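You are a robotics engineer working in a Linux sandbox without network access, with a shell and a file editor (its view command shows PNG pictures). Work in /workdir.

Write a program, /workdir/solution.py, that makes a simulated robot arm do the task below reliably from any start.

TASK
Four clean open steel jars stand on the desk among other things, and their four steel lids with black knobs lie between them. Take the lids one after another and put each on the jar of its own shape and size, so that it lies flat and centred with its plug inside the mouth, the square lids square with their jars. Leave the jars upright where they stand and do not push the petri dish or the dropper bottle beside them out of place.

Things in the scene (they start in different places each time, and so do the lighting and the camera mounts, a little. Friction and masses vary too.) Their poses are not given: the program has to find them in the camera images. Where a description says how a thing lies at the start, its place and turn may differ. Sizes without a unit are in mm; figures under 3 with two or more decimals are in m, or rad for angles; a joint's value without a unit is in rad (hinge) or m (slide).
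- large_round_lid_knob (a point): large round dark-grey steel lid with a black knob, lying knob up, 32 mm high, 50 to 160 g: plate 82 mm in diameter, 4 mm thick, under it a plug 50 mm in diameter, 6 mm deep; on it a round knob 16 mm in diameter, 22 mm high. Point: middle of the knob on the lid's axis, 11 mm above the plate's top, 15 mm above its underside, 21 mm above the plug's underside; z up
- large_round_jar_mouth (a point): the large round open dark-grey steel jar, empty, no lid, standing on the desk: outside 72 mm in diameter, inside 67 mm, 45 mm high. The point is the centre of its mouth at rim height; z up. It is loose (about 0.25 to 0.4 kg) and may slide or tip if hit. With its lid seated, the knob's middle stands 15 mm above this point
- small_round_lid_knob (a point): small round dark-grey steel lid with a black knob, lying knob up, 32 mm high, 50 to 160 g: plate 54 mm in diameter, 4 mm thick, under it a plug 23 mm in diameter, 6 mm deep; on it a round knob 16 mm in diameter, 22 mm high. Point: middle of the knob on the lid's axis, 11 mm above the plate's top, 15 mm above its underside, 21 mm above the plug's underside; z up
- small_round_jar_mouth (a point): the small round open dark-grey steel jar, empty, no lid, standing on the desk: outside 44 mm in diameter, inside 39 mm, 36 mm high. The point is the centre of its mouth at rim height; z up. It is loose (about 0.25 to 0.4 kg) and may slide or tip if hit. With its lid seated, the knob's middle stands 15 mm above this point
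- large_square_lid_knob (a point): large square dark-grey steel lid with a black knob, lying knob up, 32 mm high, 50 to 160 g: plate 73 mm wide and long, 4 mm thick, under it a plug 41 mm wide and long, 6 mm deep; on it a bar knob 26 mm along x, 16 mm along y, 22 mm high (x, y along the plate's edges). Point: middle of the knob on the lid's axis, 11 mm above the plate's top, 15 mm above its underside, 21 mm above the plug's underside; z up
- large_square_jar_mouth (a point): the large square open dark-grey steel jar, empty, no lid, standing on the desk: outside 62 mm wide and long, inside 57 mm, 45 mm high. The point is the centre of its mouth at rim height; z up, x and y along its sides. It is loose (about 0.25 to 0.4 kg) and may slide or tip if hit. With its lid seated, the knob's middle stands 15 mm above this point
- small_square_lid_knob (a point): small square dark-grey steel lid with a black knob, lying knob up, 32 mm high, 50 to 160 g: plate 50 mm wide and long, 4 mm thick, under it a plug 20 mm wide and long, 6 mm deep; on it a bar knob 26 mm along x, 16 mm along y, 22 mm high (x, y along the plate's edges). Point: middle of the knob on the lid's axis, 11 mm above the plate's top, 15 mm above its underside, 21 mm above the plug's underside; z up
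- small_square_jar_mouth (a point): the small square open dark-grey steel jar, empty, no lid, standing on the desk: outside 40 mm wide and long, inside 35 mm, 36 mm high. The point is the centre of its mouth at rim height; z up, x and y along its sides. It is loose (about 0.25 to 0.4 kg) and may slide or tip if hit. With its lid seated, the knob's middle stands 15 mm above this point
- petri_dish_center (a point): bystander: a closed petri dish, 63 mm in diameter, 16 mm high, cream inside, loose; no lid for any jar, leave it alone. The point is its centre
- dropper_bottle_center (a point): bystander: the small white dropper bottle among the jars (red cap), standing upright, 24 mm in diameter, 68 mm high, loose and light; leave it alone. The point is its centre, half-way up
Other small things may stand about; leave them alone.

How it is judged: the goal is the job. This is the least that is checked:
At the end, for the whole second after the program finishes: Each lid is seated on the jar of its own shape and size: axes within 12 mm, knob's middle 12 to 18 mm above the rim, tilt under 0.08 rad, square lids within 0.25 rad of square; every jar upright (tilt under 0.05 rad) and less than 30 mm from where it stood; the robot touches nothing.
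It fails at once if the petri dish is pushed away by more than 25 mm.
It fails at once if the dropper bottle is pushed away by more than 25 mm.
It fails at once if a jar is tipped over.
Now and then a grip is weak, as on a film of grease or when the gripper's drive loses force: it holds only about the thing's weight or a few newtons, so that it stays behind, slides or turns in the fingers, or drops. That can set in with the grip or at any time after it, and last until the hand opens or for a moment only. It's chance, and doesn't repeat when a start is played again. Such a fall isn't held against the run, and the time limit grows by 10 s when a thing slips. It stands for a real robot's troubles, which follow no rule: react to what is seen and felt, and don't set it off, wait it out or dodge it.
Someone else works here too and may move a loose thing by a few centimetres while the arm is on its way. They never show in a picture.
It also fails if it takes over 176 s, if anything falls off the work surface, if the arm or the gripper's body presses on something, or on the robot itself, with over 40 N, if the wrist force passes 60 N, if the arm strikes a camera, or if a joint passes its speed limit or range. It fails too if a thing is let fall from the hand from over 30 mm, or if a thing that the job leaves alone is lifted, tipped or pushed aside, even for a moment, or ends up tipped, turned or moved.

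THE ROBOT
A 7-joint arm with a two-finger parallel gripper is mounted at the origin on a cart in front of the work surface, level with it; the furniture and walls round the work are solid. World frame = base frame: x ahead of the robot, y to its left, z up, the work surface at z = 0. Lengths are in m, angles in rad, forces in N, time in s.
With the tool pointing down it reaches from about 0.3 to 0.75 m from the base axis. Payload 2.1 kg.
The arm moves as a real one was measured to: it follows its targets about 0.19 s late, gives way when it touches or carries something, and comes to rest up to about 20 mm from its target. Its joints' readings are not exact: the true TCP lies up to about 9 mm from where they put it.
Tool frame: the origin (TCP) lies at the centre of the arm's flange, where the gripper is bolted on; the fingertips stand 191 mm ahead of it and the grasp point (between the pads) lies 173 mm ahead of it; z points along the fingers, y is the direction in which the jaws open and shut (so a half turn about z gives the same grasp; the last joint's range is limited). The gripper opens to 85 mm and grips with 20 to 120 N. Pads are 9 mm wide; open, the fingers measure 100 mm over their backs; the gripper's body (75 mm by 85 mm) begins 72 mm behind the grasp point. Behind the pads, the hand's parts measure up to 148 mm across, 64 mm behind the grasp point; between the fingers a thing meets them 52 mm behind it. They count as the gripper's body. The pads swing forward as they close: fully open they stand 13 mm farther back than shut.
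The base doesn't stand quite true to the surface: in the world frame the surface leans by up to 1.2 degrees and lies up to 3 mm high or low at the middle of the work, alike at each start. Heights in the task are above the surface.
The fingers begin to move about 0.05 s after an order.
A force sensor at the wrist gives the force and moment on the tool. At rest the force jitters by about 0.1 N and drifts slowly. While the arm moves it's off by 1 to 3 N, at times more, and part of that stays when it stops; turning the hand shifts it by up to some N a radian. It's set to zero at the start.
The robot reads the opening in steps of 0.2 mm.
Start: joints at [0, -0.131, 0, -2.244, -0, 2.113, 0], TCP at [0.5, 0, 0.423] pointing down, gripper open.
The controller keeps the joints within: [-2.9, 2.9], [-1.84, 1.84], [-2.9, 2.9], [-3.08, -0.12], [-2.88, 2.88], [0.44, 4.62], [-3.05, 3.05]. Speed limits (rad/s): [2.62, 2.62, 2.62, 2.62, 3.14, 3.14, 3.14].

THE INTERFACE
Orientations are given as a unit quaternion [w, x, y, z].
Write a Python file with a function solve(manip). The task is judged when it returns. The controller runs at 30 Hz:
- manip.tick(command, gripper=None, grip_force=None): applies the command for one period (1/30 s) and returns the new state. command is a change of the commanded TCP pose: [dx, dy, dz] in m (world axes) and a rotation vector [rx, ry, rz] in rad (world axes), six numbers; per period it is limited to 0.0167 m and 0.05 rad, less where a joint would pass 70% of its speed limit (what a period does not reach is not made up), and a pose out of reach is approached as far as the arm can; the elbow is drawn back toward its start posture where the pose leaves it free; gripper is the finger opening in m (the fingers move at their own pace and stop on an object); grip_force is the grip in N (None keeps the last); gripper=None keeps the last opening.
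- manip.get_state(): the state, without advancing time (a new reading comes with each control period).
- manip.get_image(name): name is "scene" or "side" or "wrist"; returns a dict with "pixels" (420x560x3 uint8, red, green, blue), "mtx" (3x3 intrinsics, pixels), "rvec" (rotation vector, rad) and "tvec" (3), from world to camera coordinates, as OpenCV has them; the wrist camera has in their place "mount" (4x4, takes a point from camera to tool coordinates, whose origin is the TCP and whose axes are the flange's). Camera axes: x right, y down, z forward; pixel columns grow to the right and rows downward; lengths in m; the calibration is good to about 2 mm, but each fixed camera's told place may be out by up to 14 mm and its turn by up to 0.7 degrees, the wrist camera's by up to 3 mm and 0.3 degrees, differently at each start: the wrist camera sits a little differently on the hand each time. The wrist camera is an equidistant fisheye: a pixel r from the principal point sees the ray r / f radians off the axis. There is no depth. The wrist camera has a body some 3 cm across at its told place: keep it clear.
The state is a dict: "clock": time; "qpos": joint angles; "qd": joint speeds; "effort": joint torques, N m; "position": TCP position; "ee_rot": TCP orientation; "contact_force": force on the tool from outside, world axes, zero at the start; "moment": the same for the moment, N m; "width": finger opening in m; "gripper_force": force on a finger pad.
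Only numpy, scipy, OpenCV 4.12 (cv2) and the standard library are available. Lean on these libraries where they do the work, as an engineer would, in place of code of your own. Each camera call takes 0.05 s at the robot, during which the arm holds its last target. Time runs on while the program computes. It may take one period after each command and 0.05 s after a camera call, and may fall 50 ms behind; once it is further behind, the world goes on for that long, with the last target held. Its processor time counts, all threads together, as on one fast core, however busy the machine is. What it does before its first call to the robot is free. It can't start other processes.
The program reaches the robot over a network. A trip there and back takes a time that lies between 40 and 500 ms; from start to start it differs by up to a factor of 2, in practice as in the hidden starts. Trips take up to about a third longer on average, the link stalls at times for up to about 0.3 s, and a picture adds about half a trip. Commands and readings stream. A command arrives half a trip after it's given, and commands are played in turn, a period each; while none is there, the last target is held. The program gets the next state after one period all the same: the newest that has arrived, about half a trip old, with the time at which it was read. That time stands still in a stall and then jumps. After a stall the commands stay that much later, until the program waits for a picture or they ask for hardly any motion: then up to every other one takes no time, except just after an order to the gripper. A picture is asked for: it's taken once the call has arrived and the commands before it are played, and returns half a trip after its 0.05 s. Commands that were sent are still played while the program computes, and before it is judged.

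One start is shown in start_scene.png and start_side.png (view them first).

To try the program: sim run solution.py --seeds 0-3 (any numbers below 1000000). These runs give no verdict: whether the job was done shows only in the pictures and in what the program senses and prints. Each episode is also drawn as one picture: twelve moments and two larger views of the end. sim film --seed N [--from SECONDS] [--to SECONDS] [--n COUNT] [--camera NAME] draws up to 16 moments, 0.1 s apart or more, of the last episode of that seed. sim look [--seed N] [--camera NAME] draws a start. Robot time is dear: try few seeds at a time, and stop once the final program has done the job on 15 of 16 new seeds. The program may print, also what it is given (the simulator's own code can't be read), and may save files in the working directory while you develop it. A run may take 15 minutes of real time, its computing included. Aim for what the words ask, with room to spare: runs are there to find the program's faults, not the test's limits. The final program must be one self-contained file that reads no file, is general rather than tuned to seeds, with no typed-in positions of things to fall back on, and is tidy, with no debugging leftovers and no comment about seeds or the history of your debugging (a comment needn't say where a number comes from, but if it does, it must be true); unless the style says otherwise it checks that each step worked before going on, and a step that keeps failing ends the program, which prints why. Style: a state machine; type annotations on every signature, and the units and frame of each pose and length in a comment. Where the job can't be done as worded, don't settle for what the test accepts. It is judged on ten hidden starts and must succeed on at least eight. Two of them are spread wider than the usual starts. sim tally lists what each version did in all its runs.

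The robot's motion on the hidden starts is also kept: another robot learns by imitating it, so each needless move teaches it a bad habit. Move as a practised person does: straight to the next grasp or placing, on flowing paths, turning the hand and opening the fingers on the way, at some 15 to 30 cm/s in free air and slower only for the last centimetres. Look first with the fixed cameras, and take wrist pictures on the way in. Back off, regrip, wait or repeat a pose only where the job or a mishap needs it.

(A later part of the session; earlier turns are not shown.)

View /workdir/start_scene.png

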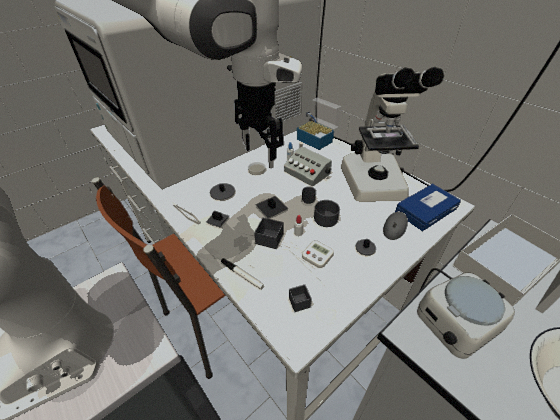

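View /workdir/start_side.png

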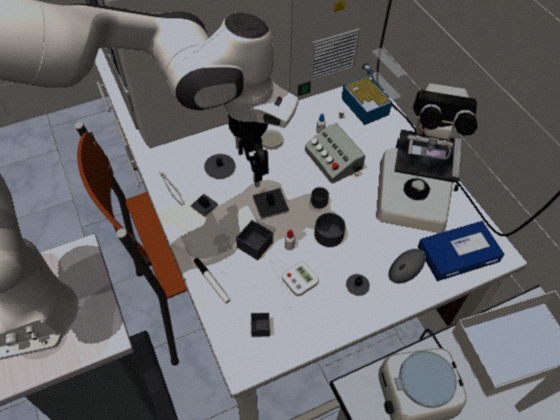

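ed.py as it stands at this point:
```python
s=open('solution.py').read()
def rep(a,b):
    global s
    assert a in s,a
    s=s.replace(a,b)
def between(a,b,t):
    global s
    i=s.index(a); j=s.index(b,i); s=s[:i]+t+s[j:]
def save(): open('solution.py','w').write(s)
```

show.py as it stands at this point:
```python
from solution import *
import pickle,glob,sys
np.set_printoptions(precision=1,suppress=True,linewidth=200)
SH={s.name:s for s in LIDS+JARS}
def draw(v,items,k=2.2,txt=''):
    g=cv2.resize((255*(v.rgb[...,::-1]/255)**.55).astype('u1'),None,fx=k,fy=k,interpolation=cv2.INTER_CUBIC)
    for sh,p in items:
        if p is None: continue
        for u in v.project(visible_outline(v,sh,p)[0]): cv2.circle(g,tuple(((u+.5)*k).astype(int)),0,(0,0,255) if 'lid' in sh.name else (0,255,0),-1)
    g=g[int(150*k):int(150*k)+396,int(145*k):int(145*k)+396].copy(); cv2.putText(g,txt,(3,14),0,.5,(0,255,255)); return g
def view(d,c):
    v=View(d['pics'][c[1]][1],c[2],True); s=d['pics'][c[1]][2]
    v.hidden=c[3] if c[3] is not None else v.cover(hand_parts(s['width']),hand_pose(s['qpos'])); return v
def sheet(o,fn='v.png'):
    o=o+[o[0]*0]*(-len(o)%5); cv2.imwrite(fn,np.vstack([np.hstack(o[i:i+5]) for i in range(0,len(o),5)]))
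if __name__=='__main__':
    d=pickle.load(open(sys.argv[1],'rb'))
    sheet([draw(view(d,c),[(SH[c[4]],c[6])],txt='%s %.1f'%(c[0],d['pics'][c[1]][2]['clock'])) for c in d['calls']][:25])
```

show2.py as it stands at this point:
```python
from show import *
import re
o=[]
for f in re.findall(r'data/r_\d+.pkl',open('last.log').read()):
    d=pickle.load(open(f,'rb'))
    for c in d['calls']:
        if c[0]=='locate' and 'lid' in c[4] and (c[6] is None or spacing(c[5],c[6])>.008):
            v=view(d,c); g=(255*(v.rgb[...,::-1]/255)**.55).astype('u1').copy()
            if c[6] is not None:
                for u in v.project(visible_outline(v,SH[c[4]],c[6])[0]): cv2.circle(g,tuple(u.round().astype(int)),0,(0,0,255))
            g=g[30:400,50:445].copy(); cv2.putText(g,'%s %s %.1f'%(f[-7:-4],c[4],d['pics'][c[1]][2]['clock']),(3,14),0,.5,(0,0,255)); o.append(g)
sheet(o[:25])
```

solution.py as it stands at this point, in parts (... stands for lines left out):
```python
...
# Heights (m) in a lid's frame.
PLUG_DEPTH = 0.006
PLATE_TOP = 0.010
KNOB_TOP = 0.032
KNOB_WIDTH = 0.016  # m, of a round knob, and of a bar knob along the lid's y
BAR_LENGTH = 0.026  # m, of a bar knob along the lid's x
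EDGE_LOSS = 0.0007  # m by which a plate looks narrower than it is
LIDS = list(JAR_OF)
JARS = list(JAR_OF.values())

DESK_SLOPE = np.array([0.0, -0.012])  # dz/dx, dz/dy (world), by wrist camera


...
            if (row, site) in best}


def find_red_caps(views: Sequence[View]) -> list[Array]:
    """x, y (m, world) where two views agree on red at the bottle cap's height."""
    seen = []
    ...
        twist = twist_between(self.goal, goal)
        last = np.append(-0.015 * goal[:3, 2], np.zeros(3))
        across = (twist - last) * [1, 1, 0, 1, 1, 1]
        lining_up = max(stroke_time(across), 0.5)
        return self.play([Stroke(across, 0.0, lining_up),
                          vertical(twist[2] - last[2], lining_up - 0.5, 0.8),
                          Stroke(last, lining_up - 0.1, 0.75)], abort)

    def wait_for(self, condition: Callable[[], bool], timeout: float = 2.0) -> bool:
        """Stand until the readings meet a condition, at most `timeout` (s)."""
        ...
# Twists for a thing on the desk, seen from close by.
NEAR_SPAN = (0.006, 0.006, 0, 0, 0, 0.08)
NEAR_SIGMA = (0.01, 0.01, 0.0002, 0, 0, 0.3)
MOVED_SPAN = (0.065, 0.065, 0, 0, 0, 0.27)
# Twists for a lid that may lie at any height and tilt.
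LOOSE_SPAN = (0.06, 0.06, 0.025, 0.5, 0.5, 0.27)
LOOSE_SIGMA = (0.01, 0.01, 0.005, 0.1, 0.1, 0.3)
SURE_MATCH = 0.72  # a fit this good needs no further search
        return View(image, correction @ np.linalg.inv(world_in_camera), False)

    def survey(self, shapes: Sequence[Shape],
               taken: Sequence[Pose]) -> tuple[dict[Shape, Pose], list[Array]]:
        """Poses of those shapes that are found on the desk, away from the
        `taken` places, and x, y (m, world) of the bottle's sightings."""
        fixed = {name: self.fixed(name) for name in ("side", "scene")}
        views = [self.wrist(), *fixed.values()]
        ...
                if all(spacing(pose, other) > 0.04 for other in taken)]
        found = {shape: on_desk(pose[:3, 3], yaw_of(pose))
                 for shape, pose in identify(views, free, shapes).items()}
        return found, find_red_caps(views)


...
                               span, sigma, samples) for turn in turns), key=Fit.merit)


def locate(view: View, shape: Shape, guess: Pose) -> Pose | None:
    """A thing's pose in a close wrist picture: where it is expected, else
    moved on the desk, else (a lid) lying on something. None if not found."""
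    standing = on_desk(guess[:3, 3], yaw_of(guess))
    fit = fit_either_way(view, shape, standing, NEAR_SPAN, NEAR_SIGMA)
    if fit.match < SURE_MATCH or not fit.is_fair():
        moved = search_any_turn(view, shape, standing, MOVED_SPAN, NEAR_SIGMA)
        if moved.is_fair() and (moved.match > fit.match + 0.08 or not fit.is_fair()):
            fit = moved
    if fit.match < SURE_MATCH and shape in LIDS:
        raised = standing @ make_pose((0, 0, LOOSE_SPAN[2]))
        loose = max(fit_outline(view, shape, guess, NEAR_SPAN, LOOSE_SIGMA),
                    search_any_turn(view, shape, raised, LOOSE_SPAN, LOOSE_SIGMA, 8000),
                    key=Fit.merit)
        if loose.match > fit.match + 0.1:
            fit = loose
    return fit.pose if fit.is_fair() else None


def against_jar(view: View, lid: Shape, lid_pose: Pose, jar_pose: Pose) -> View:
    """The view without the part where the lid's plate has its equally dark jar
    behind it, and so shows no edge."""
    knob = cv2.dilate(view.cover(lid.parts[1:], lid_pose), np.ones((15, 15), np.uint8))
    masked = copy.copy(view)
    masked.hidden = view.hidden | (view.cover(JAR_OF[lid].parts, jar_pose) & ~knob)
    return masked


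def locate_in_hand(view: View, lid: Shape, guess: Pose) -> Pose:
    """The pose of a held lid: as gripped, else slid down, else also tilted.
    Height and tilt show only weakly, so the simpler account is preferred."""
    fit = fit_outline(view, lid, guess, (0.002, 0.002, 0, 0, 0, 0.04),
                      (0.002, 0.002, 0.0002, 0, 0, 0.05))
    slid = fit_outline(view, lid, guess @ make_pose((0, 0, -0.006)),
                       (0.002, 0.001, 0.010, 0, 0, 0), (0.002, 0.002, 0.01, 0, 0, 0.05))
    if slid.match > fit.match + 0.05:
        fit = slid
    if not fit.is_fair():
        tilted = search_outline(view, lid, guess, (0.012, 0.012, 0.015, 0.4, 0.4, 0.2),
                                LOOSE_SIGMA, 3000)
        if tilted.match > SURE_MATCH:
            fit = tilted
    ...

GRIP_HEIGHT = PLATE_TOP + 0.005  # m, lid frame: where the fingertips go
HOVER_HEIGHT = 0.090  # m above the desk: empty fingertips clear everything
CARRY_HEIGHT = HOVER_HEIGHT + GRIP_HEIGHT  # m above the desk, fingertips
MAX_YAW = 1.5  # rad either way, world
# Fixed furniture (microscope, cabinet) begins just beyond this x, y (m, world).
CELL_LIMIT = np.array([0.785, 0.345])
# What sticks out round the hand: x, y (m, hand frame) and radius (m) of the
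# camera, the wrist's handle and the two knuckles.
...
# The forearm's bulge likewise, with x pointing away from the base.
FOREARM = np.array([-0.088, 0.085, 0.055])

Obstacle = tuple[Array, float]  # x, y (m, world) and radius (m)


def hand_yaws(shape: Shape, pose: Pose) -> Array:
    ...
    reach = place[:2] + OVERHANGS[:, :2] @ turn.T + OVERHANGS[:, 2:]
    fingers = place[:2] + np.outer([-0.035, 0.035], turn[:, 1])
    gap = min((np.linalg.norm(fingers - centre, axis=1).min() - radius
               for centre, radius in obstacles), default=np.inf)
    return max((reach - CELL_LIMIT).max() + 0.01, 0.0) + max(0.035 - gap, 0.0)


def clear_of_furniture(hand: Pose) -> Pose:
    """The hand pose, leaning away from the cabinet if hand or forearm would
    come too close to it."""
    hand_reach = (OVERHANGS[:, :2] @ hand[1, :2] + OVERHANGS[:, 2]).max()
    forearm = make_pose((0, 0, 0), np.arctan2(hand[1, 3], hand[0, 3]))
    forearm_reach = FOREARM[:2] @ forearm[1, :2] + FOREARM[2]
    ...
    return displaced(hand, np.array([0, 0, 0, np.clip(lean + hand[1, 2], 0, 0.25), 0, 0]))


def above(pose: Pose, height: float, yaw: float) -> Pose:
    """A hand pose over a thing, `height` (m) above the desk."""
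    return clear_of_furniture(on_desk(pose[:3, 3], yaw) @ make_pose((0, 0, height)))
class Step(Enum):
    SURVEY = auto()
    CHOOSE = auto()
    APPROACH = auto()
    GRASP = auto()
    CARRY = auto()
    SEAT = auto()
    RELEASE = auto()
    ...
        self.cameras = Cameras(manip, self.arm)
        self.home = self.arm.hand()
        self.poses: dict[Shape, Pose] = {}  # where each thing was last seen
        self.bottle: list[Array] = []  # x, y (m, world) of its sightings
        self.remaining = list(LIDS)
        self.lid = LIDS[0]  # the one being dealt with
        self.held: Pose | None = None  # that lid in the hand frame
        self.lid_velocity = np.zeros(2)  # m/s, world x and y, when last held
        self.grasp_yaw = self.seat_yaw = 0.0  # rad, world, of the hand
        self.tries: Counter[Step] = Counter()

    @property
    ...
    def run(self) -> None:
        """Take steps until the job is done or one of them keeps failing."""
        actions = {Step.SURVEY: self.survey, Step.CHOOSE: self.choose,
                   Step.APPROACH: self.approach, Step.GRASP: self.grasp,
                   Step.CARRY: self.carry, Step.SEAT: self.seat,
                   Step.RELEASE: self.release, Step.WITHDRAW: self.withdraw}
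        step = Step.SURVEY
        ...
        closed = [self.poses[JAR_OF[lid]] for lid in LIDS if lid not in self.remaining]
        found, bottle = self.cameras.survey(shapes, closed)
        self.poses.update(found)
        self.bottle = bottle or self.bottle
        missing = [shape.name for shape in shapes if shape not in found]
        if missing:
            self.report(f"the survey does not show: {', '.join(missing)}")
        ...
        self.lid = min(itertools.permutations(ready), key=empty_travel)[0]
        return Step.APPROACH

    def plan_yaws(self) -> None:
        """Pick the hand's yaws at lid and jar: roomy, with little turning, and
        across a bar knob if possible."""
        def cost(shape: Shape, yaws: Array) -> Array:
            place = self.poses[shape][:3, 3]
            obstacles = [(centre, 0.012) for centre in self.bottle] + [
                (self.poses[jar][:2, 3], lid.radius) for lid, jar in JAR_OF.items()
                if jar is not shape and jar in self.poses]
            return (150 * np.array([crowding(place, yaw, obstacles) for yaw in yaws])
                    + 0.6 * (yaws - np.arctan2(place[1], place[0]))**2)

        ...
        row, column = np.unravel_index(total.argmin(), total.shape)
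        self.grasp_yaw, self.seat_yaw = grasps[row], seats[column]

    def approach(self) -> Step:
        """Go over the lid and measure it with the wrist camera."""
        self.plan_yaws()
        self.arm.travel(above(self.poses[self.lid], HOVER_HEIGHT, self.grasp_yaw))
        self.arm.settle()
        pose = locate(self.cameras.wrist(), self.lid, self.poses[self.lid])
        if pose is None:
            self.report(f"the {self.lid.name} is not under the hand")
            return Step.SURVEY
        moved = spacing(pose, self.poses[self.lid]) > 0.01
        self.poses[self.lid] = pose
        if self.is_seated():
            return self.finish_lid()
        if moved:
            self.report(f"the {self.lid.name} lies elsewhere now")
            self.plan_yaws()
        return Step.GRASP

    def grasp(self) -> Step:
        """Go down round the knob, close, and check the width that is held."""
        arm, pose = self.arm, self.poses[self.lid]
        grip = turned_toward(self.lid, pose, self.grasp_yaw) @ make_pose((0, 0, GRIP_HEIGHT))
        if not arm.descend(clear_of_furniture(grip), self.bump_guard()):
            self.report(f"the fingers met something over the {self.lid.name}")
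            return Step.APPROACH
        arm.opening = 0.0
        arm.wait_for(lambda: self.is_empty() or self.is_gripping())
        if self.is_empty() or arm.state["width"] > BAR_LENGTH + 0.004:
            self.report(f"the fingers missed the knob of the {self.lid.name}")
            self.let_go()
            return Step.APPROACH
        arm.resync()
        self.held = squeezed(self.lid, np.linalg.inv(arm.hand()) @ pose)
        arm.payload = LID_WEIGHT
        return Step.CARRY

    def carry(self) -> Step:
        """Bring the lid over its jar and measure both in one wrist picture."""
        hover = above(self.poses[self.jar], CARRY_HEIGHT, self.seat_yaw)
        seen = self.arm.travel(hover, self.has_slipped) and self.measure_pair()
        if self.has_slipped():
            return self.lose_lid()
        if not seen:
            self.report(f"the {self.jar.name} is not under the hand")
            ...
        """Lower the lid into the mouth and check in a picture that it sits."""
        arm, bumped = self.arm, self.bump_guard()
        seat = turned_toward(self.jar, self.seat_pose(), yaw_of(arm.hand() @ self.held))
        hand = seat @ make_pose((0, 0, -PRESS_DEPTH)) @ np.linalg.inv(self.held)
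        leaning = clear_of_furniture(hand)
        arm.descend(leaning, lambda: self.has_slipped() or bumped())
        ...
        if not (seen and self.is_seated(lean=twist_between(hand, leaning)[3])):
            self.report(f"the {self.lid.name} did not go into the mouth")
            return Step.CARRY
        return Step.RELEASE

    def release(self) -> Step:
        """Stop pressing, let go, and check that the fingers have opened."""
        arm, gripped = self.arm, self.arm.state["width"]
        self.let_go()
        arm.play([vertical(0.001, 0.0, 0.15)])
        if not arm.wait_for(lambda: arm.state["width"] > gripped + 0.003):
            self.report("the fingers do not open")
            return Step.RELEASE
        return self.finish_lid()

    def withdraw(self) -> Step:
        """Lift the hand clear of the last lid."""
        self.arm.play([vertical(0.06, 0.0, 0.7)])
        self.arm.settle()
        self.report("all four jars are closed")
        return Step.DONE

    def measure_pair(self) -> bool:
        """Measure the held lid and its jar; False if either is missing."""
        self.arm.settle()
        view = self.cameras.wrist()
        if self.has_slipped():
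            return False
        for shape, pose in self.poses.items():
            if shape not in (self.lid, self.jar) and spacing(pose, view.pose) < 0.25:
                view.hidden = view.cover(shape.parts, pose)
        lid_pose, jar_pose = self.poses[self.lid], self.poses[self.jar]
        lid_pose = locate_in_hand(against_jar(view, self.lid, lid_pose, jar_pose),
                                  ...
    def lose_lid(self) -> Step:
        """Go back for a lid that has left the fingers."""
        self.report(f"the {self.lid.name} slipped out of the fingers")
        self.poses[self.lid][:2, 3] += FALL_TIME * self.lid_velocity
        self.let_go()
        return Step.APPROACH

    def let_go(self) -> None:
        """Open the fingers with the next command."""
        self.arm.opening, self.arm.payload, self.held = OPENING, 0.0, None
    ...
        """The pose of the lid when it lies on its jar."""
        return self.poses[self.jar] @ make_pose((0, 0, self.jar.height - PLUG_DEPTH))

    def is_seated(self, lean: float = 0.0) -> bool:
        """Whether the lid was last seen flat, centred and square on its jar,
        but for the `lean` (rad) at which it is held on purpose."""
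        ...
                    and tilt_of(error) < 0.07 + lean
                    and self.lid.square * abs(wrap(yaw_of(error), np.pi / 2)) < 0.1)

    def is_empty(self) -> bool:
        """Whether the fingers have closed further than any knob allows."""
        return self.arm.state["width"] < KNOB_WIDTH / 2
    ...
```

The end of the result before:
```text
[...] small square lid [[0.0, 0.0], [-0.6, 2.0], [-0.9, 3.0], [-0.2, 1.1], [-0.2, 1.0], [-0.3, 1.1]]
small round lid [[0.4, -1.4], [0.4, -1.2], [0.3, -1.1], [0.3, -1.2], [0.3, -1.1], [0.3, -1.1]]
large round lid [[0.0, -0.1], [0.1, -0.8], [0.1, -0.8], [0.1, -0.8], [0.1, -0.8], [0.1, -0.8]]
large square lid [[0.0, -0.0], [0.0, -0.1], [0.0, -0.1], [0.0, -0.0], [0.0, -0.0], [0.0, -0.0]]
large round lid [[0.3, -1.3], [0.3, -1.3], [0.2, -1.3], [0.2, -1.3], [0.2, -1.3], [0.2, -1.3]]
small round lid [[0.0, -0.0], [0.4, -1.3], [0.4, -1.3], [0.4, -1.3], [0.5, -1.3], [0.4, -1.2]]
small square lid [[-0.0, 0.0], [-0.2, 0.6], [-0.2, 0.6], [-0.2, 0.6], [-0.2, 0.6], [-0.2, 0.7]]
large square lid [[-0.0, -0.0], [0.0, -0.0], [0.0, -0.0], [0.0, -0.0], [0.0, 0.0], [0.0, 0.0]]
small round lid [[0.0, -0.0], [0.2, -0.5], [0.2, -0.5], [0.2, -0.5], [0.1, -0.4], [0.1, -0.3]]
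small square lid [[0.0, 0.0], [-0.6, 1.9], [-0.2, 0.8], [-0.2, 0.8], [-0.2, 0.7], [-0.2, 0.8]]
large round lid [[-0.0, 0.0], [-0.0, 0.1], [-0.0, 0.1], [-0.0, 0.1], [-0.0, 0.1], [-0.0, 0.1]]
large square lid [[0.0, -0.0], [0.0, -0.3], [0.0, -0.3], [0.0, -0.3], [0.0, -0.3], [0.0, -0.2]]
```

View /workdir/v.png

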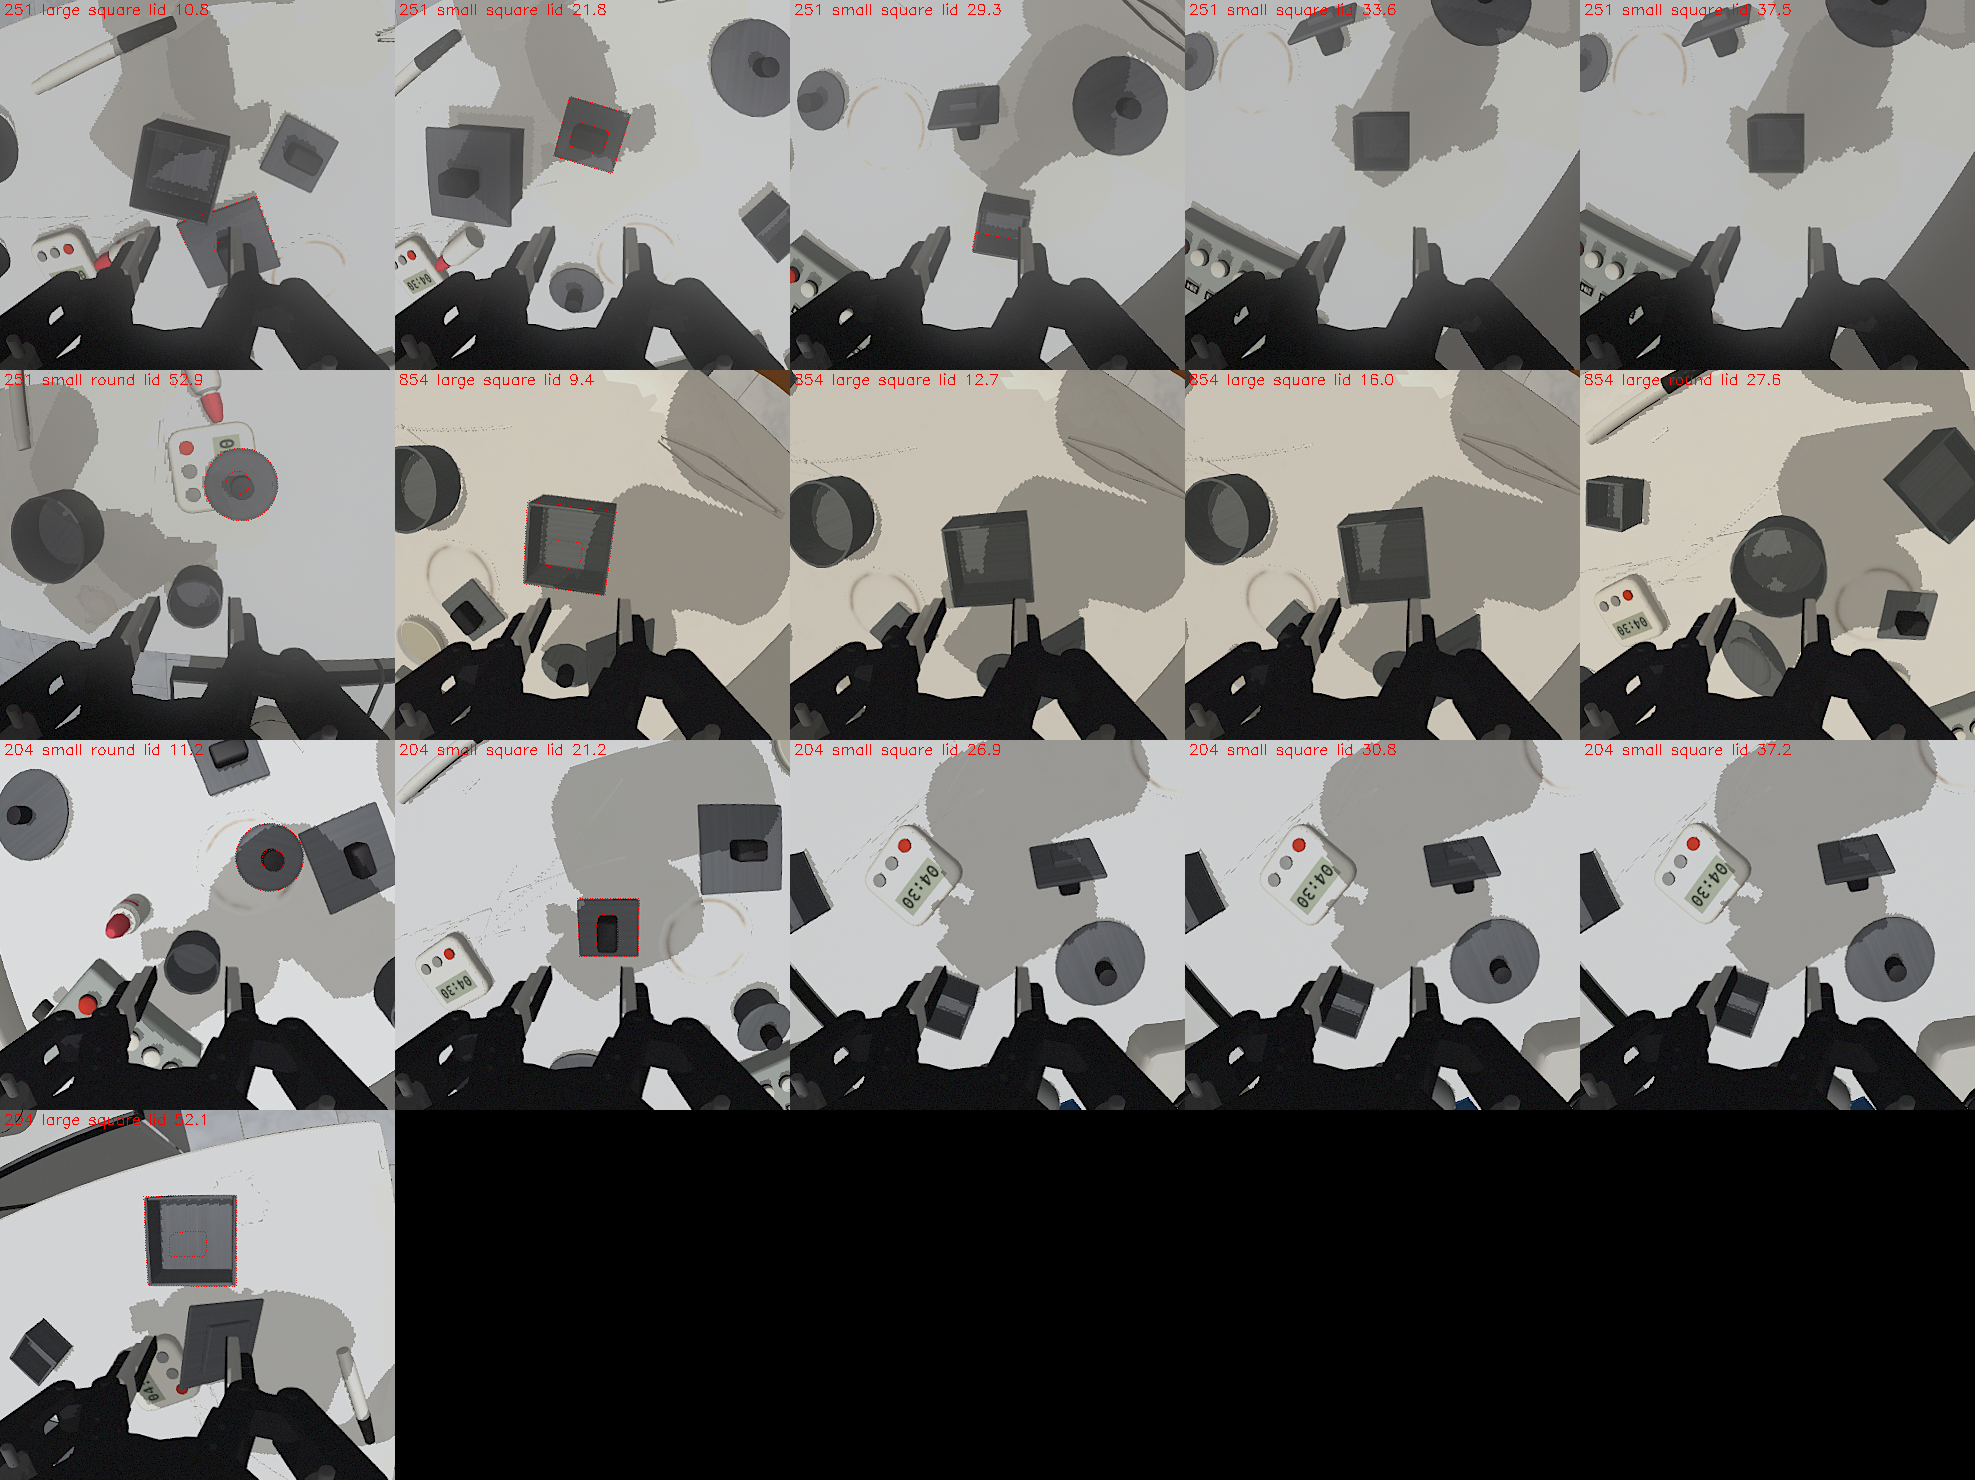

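```bash
cd /workdir; python3 - <<'E'
from ed import *
between("def locate(view","def against_jar",'''def locate(view: View, shape: Shape, guess: Pose) -> Pose | None:
    """A thing's pose in a close wrist picture: where it is expected, else
    moved on the desk, else (a lid) lying on something. None if not found."""
    def credit(fit: Fit) -> float:
        if shape in LIDS and not (fit.visible > 0.45 and shows_knob(view, shape, fit.pose)):
            return 0.0
        return fit.match * fit.is_fair()

    standing = on_desk(guess[:3, 3], yaw_of(guess))
    searches = [(standing, MOVED_SPAN, NEAR_SIGMA, 2000)]
    if shape in LIDS:
        raised = standing @ make_pose((0, 0, LOOSE_SPAN[2]))
        searches.append((raised, LOOSE_SPAN, LOOSE_SIGMA, 8000))
    best = fit_either_way(view, shape, standing, NEAR_SPAN, NEAR_SIGMA)
    for search in searches:
        if credit(best) < SURE_MATCH:
            fit = search_any_turn(view, shape, *search)
            if credit(fit) > credit(best) + 0.08:
                best = fit
    return best.pose if credit(best) else None


def shows_knob(view: View, lid: Shape, pose: Pose) -> bool:
    """Whether there is a knob where a lid at `pose` would have it."""
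    knob = Shape("knob", lid.square, KNOB_WIDTH, lid.parts[1:])
    fit = fit_outline(view, knob, pose, np.zeros(6), (0.0005, 0.0005, 0, 0, 0, 0))
    return fit.match * fit.visible > 0.3


def without_outlines(view: View, things: Iterable[tuple[Shape, Pose]]) -> View:
    """The view without the edges that these things account for."""
    masked = copy.copy(view)
    masked.hidden = view.hidden.copy()
    for shape, pose in things:
        points, _ = view.outline(transform(pose, shape.parts[0]))
        cv2.polylines(masked.hidden, [np.int32(np.round(view.project(points)))], True, 1, 3)
    return masked


''')
rep("MOVED_SPAN = (0.065, 0.065,","MOVED_SPAN = (0.08, 0.08,"); rep("LOOSE_SPAN = (0.06, 0.06,","LOOSE_SPAN = (0.07, 0.07,")
between("def find_red_caps","\n\n# ------",'''def find_bottle(views: Sequence[View]) -> Array | None:
    """x, y (m, world) where all views show red at the height of the bottle's
    cap; None if there is no such place."""
    seen = []
    for view in views:
        red, green, blue = cv2.split(view.rgb.astype(np.float32))
        mask = np.uint8(red > 1.4 * np.maximum(green, blue) + 8)
        _, _, stats, centres = cv2.connectedComponentsWithStats(mask)
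        spots = centres[1:][stats[1:, cv2.CC_STAT_AREA] >= 6]
        places = view.on_level(view.rays(spots), BOTTLE_CAP)
        seen.append([p for p in places if REACH[0] < np.linalg.norm(p) < REACH[1]])
    for place in seen[0]:
        if all(any(np.linalg.norm(place - p) < 0.01 for p in others) for others in seen[1:]):
            return place
    return None
''')
rep("DESK_SLOPE =","BOTTLE_RADIUS = 0.012  # m\nBOTTLE_HEIGHT = 0.068  # m\nBOTTLE_CAP = 0.057  # m above the desk, middle of the red cap\n\nDESK_SLOPE =")
rep('''CARRY_HEIGHT = HOVER_HEIGHT + GRIP_HEIGHT  # m above the desk, fingertips
''','''SEARCH_HEIGHT = 0.130  # m above the desk: fingertips, for a wider view
CLUTTER_HEIGHT = 0.042  # m above the desk, allowed for things not looked for
HEADROOM = 0.018  # m between a carried lid and what it passes over
''')
rep("Obstacle = tuple[Array, float]  # x, y (m, world) and radius (m)\n",'''
class Obstacle(NamedTuple):
    """An upright cylinder round a thing that stands on the desk."""

    centre: Array  # x, y in m, world
    radius: float  # m
    height: float  # m
''')
rep("for centre, radius in obstacles)","for centre, radius, _ in obstacles)")
rep('''    """The hand pose, leaning away from the cabinet if hand or forearm would
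    come too close to it."""
''','''    """The hand pose with no more than MAX_TILT, then leaning away from the
    cabinet if hand or forearm would come too close to it."""
    tilt = tilt_of(hand)
    if tilt > MAX_TILT:
        righting = np.cross(hand[:3, 2], [0, 0, 1]) * (tilt - MAX_TILT) / np.sin(tilt)
        hand = displaced(hand, np.append(np.zeros(3), righting))
''')
rep("MAX_YAW = 1.5  # rad either way, world\n","MAX_YAW = 1.5  # rad either way, world\nMAX_TILT = 0.1  # rad by which the hand follows a tilted lid\n")
rep('''def above(''','''def route_height(start: Array, end: Array, radius: float,
                 obstacles: Sequence[Obstacle]) -> float:
    """Height (m above the desk) of the tallest thing near the straight way of
    a lid of this `radius` (m) between two places (x, y in m, world)."""
    way, heights = end - start, [CLUTTER_HEIGHT]
    for obstacle in obstacles:
        offset = obstacle.centre - start
        along = np.clip(offset @ way / (way @ way + 1e-9), 0, 1)
        if np.linalg.norm(offset - along * way) < radius + obstacle.radius + 0.025:
            heights.append(obstacle.height)
    return max(heights)


def above(''')
rep('''            obstacles = [(centre, 0.012) for centre in self.bottle] + [
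                (self.poses[jar][:2, 3], lid.radius) for lid, jar in JAR_OF.items()
                if jar is not shape and jar in self.poses]
''','''            obstacles = self.obstacles(but=shape)
''')
rep('''    def plan_yaws(''','''    def obstacles(self, but: Shape | None = None) -> list[Obstacle]:
        """The bottle and the jars, open or closed, as far as they are known."""
        found = [Obstacle(self.poses[jar][:2, 3], lid.radius,
                          jar.height + (lid not in self.remaining) * (KNOB_TOP - PLUG_DEPTH))
                 for lid, jar in JAR_OF.items() if jar is not but and jar in self.poses]
        if self.bottle is not None:
            found.append(Obstacle(self.bottle, BOTTLE_RADIUS, BOTTLE_HEIGHT))
        return found

    def plan_yaws(''')
rep("self.bottle: list[Array] = []  # x, y (m, world) of its sightings","self.bottle: Array | None = None  # x, y in m, world")
rep("        self.bottle = bottle or self.bottle\n","        if bottle is not None:\n            self.bottle = bottle\n")
rep("tuple[dict[Shape, Pose], list[Array]]","tuple[dict[Shape, Pose], Array | None]"); rep("of the bottle's sightings.","of the bottle if it is seen."); rep("find_red_caps(views)","find_bottle(views)")
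between("    def approach(self)","    def grasp(self)",'''    def approach(self) -> Step:
        """Go over the lid and measure it with the wrist camera."""
        self.plan_yaws()
        expected = self.poses[self.lid]
        self.arm.travel(above(expected, HOVER_HEIGHT, self.grasp_yaw))
        if not self.measure_lid():
            return self.miss_lid()
        if self.is_seated():
            return self.finish_lid()
        shift = spacing(expected, self.poses[self.lid])
        if shift > 0.01:
            self.report(f"the {self.lid.name} lies {1000 * shift:.0f} mm from where it was")
            self.plan_yaws()
        return Step.GRASP if shift < 0.05 else Step.APPROACH

    def search(self) -> Step:
        """Look down from higher up on the place where the lid fell."""
        over = above(self.poses[self.lid], SEARCH_HEIGHT, 0.0)
        over[0, 3] = min(over[0, 3] + 0.06, CELL_LIMIT[0] - 0.12)
        self.arm.travel(clear_of_furniture(over))
        if not self.measure_lid():
            return self.miss_lid()
        return self.finish_lid() if self.is_seated() else Step.APPROACH

''')
rep('''        grip = turned_toward(self.lid, pose, self.grasp_yaw) @ make_pose((0, 0, GRIP_HEIGHT))
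        if not arm.descend(clear_of_furniture(grip), self.bump_guard()):
''','''        knob = turned_toward(self.lid, pose, self.grasp_yaw) @ make_pose((0, 0, KNOB_MIDDLE))
        hand = clear_of_furniture(knob)
        slope = abs(hand[:3, 1] @ pose[:3, 2])  # of the plate, from finger to finger
        hand = hand @ make_pose((0, 0, GRIP_HEIGHT - KNOB_MIDDLE + slope * OPENING / 2))
        if not arm.descend(hand, self.bump_guard()):
''')
rep("KNOB_TOP = 0.032\n","KNOB_MIDDLE = 0.021\nKNOB_TOP = 0.032\n")
rep('''        hover = above(self.poses[self.jar], CARRY_HEIGHT, self.seat_yaw)
''','''        jar_pose = self.poses[self.jar]
        height = HOVER_HEIGHT  # m above the desk, of the lid
        if self.bottle is not None and self.tries[Step.SEAT] == 0:
            height = HEADROOM + route_height(self.arm.goal[:2, 3], jar_pose[:2, 3],
                                             self.lid.radius, self.obstacles())
        hang = -transform(self.held, self.lid.corners)[:, 2].min() + PLUG_DEPTH  # m
        hover = above(jar_pose, height + hang, self.seat_yaw)
''')
between("        hand = seat @ make_pose((0, 0, -PRESS","    def release",'''        hand = clear_of_furniture(seat @ np.linalg.inv(self.held))
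        slant = tilt_of(np.linalg.inv(seat) @ hand @ self.held)  # rad, lid to rim
        hand[:3, 3] += (seat - hand @ self.held)[:3, 3]
        hand[2, 3] += slant * self.jar.width / 2 - PRESS_DEPTH
        arm.descend(hand, lambda: self.has_slipped() or bumped())
        seen = not self.has_slipped() and self.measure_pair()
        if self.has_slipped():
            return self.lose_lid()
        self.sits_well = seen and self.is_seated(slant=min(slant, MAX_TILT))
        # A lid that hangs askew, or twice stops just high, settles when let go.
        may_settle = slant > MAX_TILT or self.tries[Step.SEAT] > 1
        if self.sits_well or (may_settle and self.is_seated(slant=slant + 0.3)):
            return Step.RELEASE
        self.report(f"the {self.lid.name} did not go into the mouth")
        return Step.CARRY

''')
rep('''            return Step.RELEASE
        return self.finish_lid()
''','''            return Step.RELEASE
        return self.finish_lid() if self.sits_well else Step.APPROACH
''')
rep('''and check that the fingers have opened."""''','''and check that the fingers have opened.
        A lid that was not seen to sit well is looked at again."""''')
rep("        self.tries: Counter","        self.sits_well = False  # the held lid, on its jar\n        self.tries: Counter")
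between("    def is_seated","    def is_empty",'''    def is_seated(self, slant: float = 0.0) -> bool:
        """Whether the lid was last seen flat, centred and square on its jar,
        but for a `slant` (rad) at which the hand may hold it."""
        error = np.linalg.inv(self.seat_pose()) @ self.poses[self.lid]  # seat frame
        return bool(np.linalg.norm(error[:2, 3]) < 0.005
                    and -0.0045 < error[2, 3] < 0.0045 + slant * self.jar.radius
                    and tilt_of(error) < 0.06 + slant
                    and self.lid.square * abs(wrap(yaw_of(error), np.pi / 2)) < 0.1)

''')
rep('''    def measure_pair(''','''    def neighbours(self, view: View) -> list[tuple[Shape, Pose]]:
        """The known things below the wrist camera, other than the lid."""
        return [(shape, pose) for shape, pose in self.poses.items()
                if shape is not self.lid and spacing(pose, view.pose) < 0.25]

    def measure_lid(self) -> bool:
        """Measure the loose lid, on its jar or elsewhere; False if missing."""
        self.arm.settle()
        view, guess = self.cameras.wrist(), self.poses[self.lid]
        jar_pose = self.poses[self.jar]
        if spacing(guess, jar_pose) < self.jar.radius:
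            seat = turned_toward(self.jar, self.seat_pose(), yaw_of(guess))
            fit = fit_outline(against_jar(view, self.lid, seat, jar_pose), self.lid,
                              seat, 1.5 * np.array(NEAR_SPAN), NEAR_SIGMA)
            if fit.match > SURE_MATCH:
                self.poses[self.lid] = fit.pose
                return True
        pose = locate(without_outlines(view, self.neighbours(view)), self.lid, guess)
        if pose is not None:
            self.poses[self.lid] = pose
        return pose is not None

    def measure_pair(''')
rep('''        for shape, pose in self.poses.items():
            if shape not in (self.lid, self.jar) and spacing(pose, view.pose) < 0.25:
''','''        for shape, pose in self.neighbours(view):
            if shape is not self.jar:
''')
between("        self.poses[self.lid][:2, 3] += FALL","    def let_go",'''        self.let_go()
        pose = self.poses[self.lid]
        pose[:2, 3] += FALL_TIME * self.lid_velocity
        pose[:2, 3] = np.minimum(pose[:2, 3], CELL_LIMIT - self.lid.radius)
        return Step.APPROACH if pose[2, 3] < 0.03 else Step.SEARCH

    def miss_lid(self) -> Step:
        """Forget where the lid was thought to be, and look for it afresh."""
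        self.report(f"the {self.lid.name} does not lie knob up under the hand")
        del self.poses[self.lid]
        return Step.SURVEY

''')
rep("    APPROACH = auto()\n","    APPROACH = auto()\n    SEARCH = auto()\n")
rep('''Step.APPROACH: self.approach, Step.GRASP: self.grasp,
                   Step.CARRY: self.carry, Step.SEAT: self.seat,''','''Step.APPROACH: self.approach, Step.SEARCH: self.search,
                   Step.GRASP: self.grasp, Step.CARRY: self.carry, Step.SEAT: self.seat,''')
rep('''        lining_up = max(stroke_time(across), 0.5)
        return self.play([Stroke(across, 0.0, lining_up),
                          vertical(twist[2] - last[2], lining_up - 0.5, 0.8),
                          Stroke(last, lining_up - 0.1, 0.75)], abort)
''','''        drop = vertical(twist[2] - last[2], 0.0, 0.0).twist
        lining_up, dropping = 1.2 * stroke_time(across), 1.15 * stroke_time(drop)
        lined_up = max(lining_up, dropping - 0.3)
        return self.play([Stroke(across, 0.0, lined_up),
                          Stroke(drop, lined_up + 0.3 - dropping, dropping),
                          Stroke(last, lined_up - 0.15, 0.75)], abort)
''')
rep("drop = vertical(twist[2] - last[2], 0.0, 0.0).twist","drop = twist - last - across")
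save()
E
cat > t7.py <<'E'
from show import *
K=[]
for f in sorted(glob.glob('data/r_*')):
    d=pickle.load(open(f,'rb'))
    for c in d['calls']:
        if c[0]=='locate' and 'lid' in c[4] and c[6] is not None:
            l=SH[c[4]]; r=fit_outline(view(d,c),Shape("knob", l.square, KNOB_WIDTH, l.parts[1:]),c[6],np.zeros(6),(.0005,.0005,0,0,0,0)); K.append((round(r.match*r.visible,2),f[-7:-4],round(d['pics'][c[1]][2]['clock'],1)))
print(len(K),sorted(K)[:16])
E
python3 t7.py;  sh drop.sh 9-12 | grep -v -E "grasp lid|lid d.*m 0.[89].* t 0.0"; python3 show2.py
```

View /workdir/v.png

```text
66 [(0.0, '204', 52.1), (0.0, '251', 10.8), (0.0, '251', 29.3), (0.05, '854', 9.4), (0.16, '251', 52.9), (0.62, '251', 45.2), (0.63, '204', 43.9), (0.68, '061', 13.0), (0.69, '508', 17.7), (0.7, '508', 37.2), (0.71, '508', 11.1), (0.71, '842', 21.2), (0.72, '204', 11.2), (0.72, '486', 3.6), (0.72, '508', 24.1), (0.73, '295', 22.7)]
seed 9: ran (100.61 s, 2.77 s of it while the program computed)
  peaks (forces smoothed over 0.04 s; joint_speed as a share of its limit): {'wrist_N': 14.24, 'joint_speed': 0.36}; upsets: ['large_round_lid was moved 22 mm at 14.2 s']
       8.2 s  the large square lid slipped out of the fingers
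          10.6 locate large square lid d [ 66.1  54.5 -87.4   0.    1.5 115.9] m 0.77 v 0.96 t 0.38
          12.5 locate large square lid d [  0.2  -0.5   0.8 -70.9 -10.3 -13.2] m 0.86 v 0.92 t 1.21
      16.0 s  the large square lid slipped out of the fingers
          17.8 locate large square lid d [ -1.   -1.4 -11.   -1.8   0.7  -0.9] m 0.85 v 0.93 t 1.17
          24.6 seat err [ 2.  -0.1 -0.3] tilt 0.004 yaw 0.001 fz 2.8 [460.5 -25.3]
      30.2 s  the small square lid slipped out of the fingers
      36.5 s  the small square lid slipped out of the fingers
          38.9 locate small square lid d [ -13.   -46.2  -91.8   -7.7   34.5 2857.3] m 0.85 v 1.00 t 0.36
          46.9 seat err [1.7 0.4 0.4] tilt 0.006 yaw -0.001 fz 2.2 [581.4 203.5]
          49.7 locate large round lid d [-18.5 -10.4  -0.2   0.    0.    0. ] m 0.85 v 1.00 t 0.12
      49.7 s  the large round lid lies 21 mm from where it was
      55.0 s  the large round lid slipped out of the fingers
          57.2 locate large round lid d [ -1.9  39.9 -90.2   6.8   5.6   0. ] m 0.90 v 0.94 t 0.13
          66.3 seat err [ 0.4 -0.  -1.2] tilt 0.003 yaw 0.000 fz 1.7 [ 416.9 -220.8]
      74.6 s  the small round lid slipped out of the fingers
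      76.9 s  the small round lid does not lie knob up under the hand
      78.8 s  the survey does not show: small round lid
      82.2 s  the survey does not show: small round lid
      86.0 s  the survey does not show: small round lid
      89.9 s  the survey does not show: small round lid
      93.5 s  the survey does not show: small round lid
      97.3 s  the survey does not show: small round lid
      97.3 s  giving up after 6 tries at CHOOSE; not seated: small round lid
    data/r_1799221366961246133.pkl
seed 10: ran (90.73 s, 3.84 s of it while the program computed)
  peaks (forces smoothed over 0.04 s; joint_speed as a share of its limit): {'wrist_N': 6.64, 'joint_speed': 0.48}
       8.0 s  the large square lid slipped out of the fingers
          10.1 locate large square lid d [   0.8   -8.4  -21.9   84.8  -31.9 -125.4] m 0.80 v 0.80 t 1.22
      12.2 s  the large square lid does not lie knob up under the hand
      14.0 s  the survey does not show: large square lid, large square jar
      18.6 s  the small round lid slipped out of the fingers
      24.8 s  the small round lid slipped out of the fingers
      26.8 s  the small round lid does not lie knob up under the hand
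      30.0 s  the survey does not show: large square lid, large square jar
          36.1 locate small round jar d [-1.7  0.7  0.   0.   0.   0. ] m 0.73 v 0.47 t 0.00
          37.6 locate small round jar d [ 0.4 -0.2 -0.   0.   0.   0. ] m 0.79 v 0.26 t 0.00
          37.6 seat err [-0.  -0.1  0.4] tilt 0.003 yaw 0.000 fz 1.0 [ 630.5 -290. ]
      44.3 s  the large round lid slipped out of the fingers
      52.2 s  the small square lid slipped out of the fingers
      54.9 s  the small square lid does not lie knob up under the hand
      56.6 s  the survey does not show: large square lid, small square lid
      59.3 s  the survey does not show: large square lid, small square lid, large square jar
      62.4 s  the survey does not show: large square lid, large square jar
          70.8 seat err [1.6 0.2 1. ] tilt 0.003 yaw 0.001 fz 3.7 [ 438.2 -130.8]
      72.3 s  the survey does not show: large square lid, large square jar
      76.0 s  the survey does not show: large square lid, large square jar
      79.0 s  the survey does not show: large square lid, large square jar
      81.9 s  the survey does not show: large square lid, large square jar
      84.9 s  the survey does not show: large square lid, large square jar
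      87.9 s  the survey does not show: large square lid, large square jar
      87.9 s  giving up after 6 tries at CHOOSE; not seated: large square lid
    data/r_1799221341272612302.pkl
seed 11: ran (91.21 s, 3.9 s of it while the program computed)
  peaks (forces smoothed over 0.04 s; joint_speed as a share of its limit): {'wrist_N': 10.33, 'joint_speed': 0.42}
       8.4 s  the small round lid slipped out of the fingers
          10.2 locate small round lid d [-30.5  23.3 -64.1  -0.2   2.9  -0. ] m 0.91 v 1.00 t 0.13
          15.9 locate small round jar d [ 0.9 -2.1  0.   0.   0.   0. ] m 0.76 v 0.44 t 0.00
          17.6 seat err [0.4 0.6 0.5] tilt 0.004 yaw 0.000 fz 1.0 [ 689.5 -174.6]
      25.6 s  the small square lid slipped out of the fingers
          30.9 locate small square lid d [  0.6   0.8   1.1 -15.8 -15.8   6.6] m 0.75 v 0.79 t 1.20
          36.8 seat err [3.  0.4 1.4] tilt 0.006 yaw 0.020 fz 1.6 [633.1  -5.2]
      44.9 s  the large round lid slipped out of the fingers
          47.1 locate large round lid d [ -3.4  69.7 -50.8  -0.4  -1.9  -0.1] m 0.92 v 1.00 t 0.29
          49.5 locate large round lid d [ 0.9  1.2 -0.8  8.7  3.6 -0.6] m 0.90 v 0.94 t 0.30
          55.4 seat err [ 0.9  0.5 -0.2] tilt 0.004 yaw 0.000 fz 1.5 [ 540.6 -256.6]
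      63.3 s  the large square lid slipped out of the fingers
      65.7 s  the large square lid does not lie knob up under the hand
      67.8 s  the survey does not show: large square lid
      73.9 s  the large square lid does not lie knob up under the hand
      76.0 s  the survey does not show: large square lid
      82.1 s  the large square lid does not lie knob up under the hand
      84.2 s  the survey does not show: large square lid
      87.9 s  giving up after 6 tries at CHOOSE; not seated: large square lid
    data/r_1799221321818031745.pkl
seed 12: ran (96.37 s, 4.18 s of it while the program computed)
  peaks (forces smoothed over 0.04 s; joint_speed as a share of its limit): {'wrist_N': 9.6, 'joint_speed': 0.47}
       7.6 s  the small round lid slipped out of the fingers
      10.1 s  the small round lid does not lie knob up under the hand
      11.9 s  the survey does not show: small round lid
      18.8 s  the small square lid slipped out of the fingers
      21.6 s  the small square lid does not lie knob up under the hand
      25.6 s  the survey does not show: small round lid
          34.4 seat err [ 1.  -0.4  2.2] tilt 0.004 yaw 0.001 fz 2.5 [ 651.1 -212.5]
      42.5 s  the large round lid slipped out of the fingers
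          44.6 locate large round lid d [ 40.9 -72.7 -84.9 -48.4  88.    0.6] m 0.89 v 0.96 t 0.27
          46.4 locate large round lid d [ -0.1  -0.3  -0.3 -14.9   0.8  -2.9] m 0.89 v 0.93 t 0.30
          52.5 seat err [ 0.8 -0.3  0.4] tilt 0.041 yaw 0.000 fz 1.3 [530.6 260.7]
          55.3 locate large square lid d [  7.4   2.4  -0.1   0.   -0.  214. ] m 0.85 v 0.96 t 0.35
      60.2 s  the large square lid slipped out of the fingers
          62.3 locate large square lid d [-12.4  93.8 -65.7  -0.6   5.9 385.8] m 0.63 v 1.00 t 1.21
          65.7 locate large square lid d [   1.5    1.1    0.7   23.9 -168.4  -10.8] m 0.89 v 0.96 t 1.16
          73.0 seat err [ 2.1 -1.6 -0. ] tilt 0.004 yaw -0.003 fz 3.4 [ 478.  -276.3]
      75.0 s  the survey does not show: small round lid
      78.7 s  the survey does not show: small round lid
      82.3 s  the survey does not show: small round lid
      85.9 s  the survey does not show: small round lid
      89.5 s  the survey does not show: small round lid
      93.0 s  the survey does not show: small round lid
      93.0 s  giving up after 6 tries at CHOOSE; not seated: small round lid
    data/r_1799221360300990724.pkl
4 run
```

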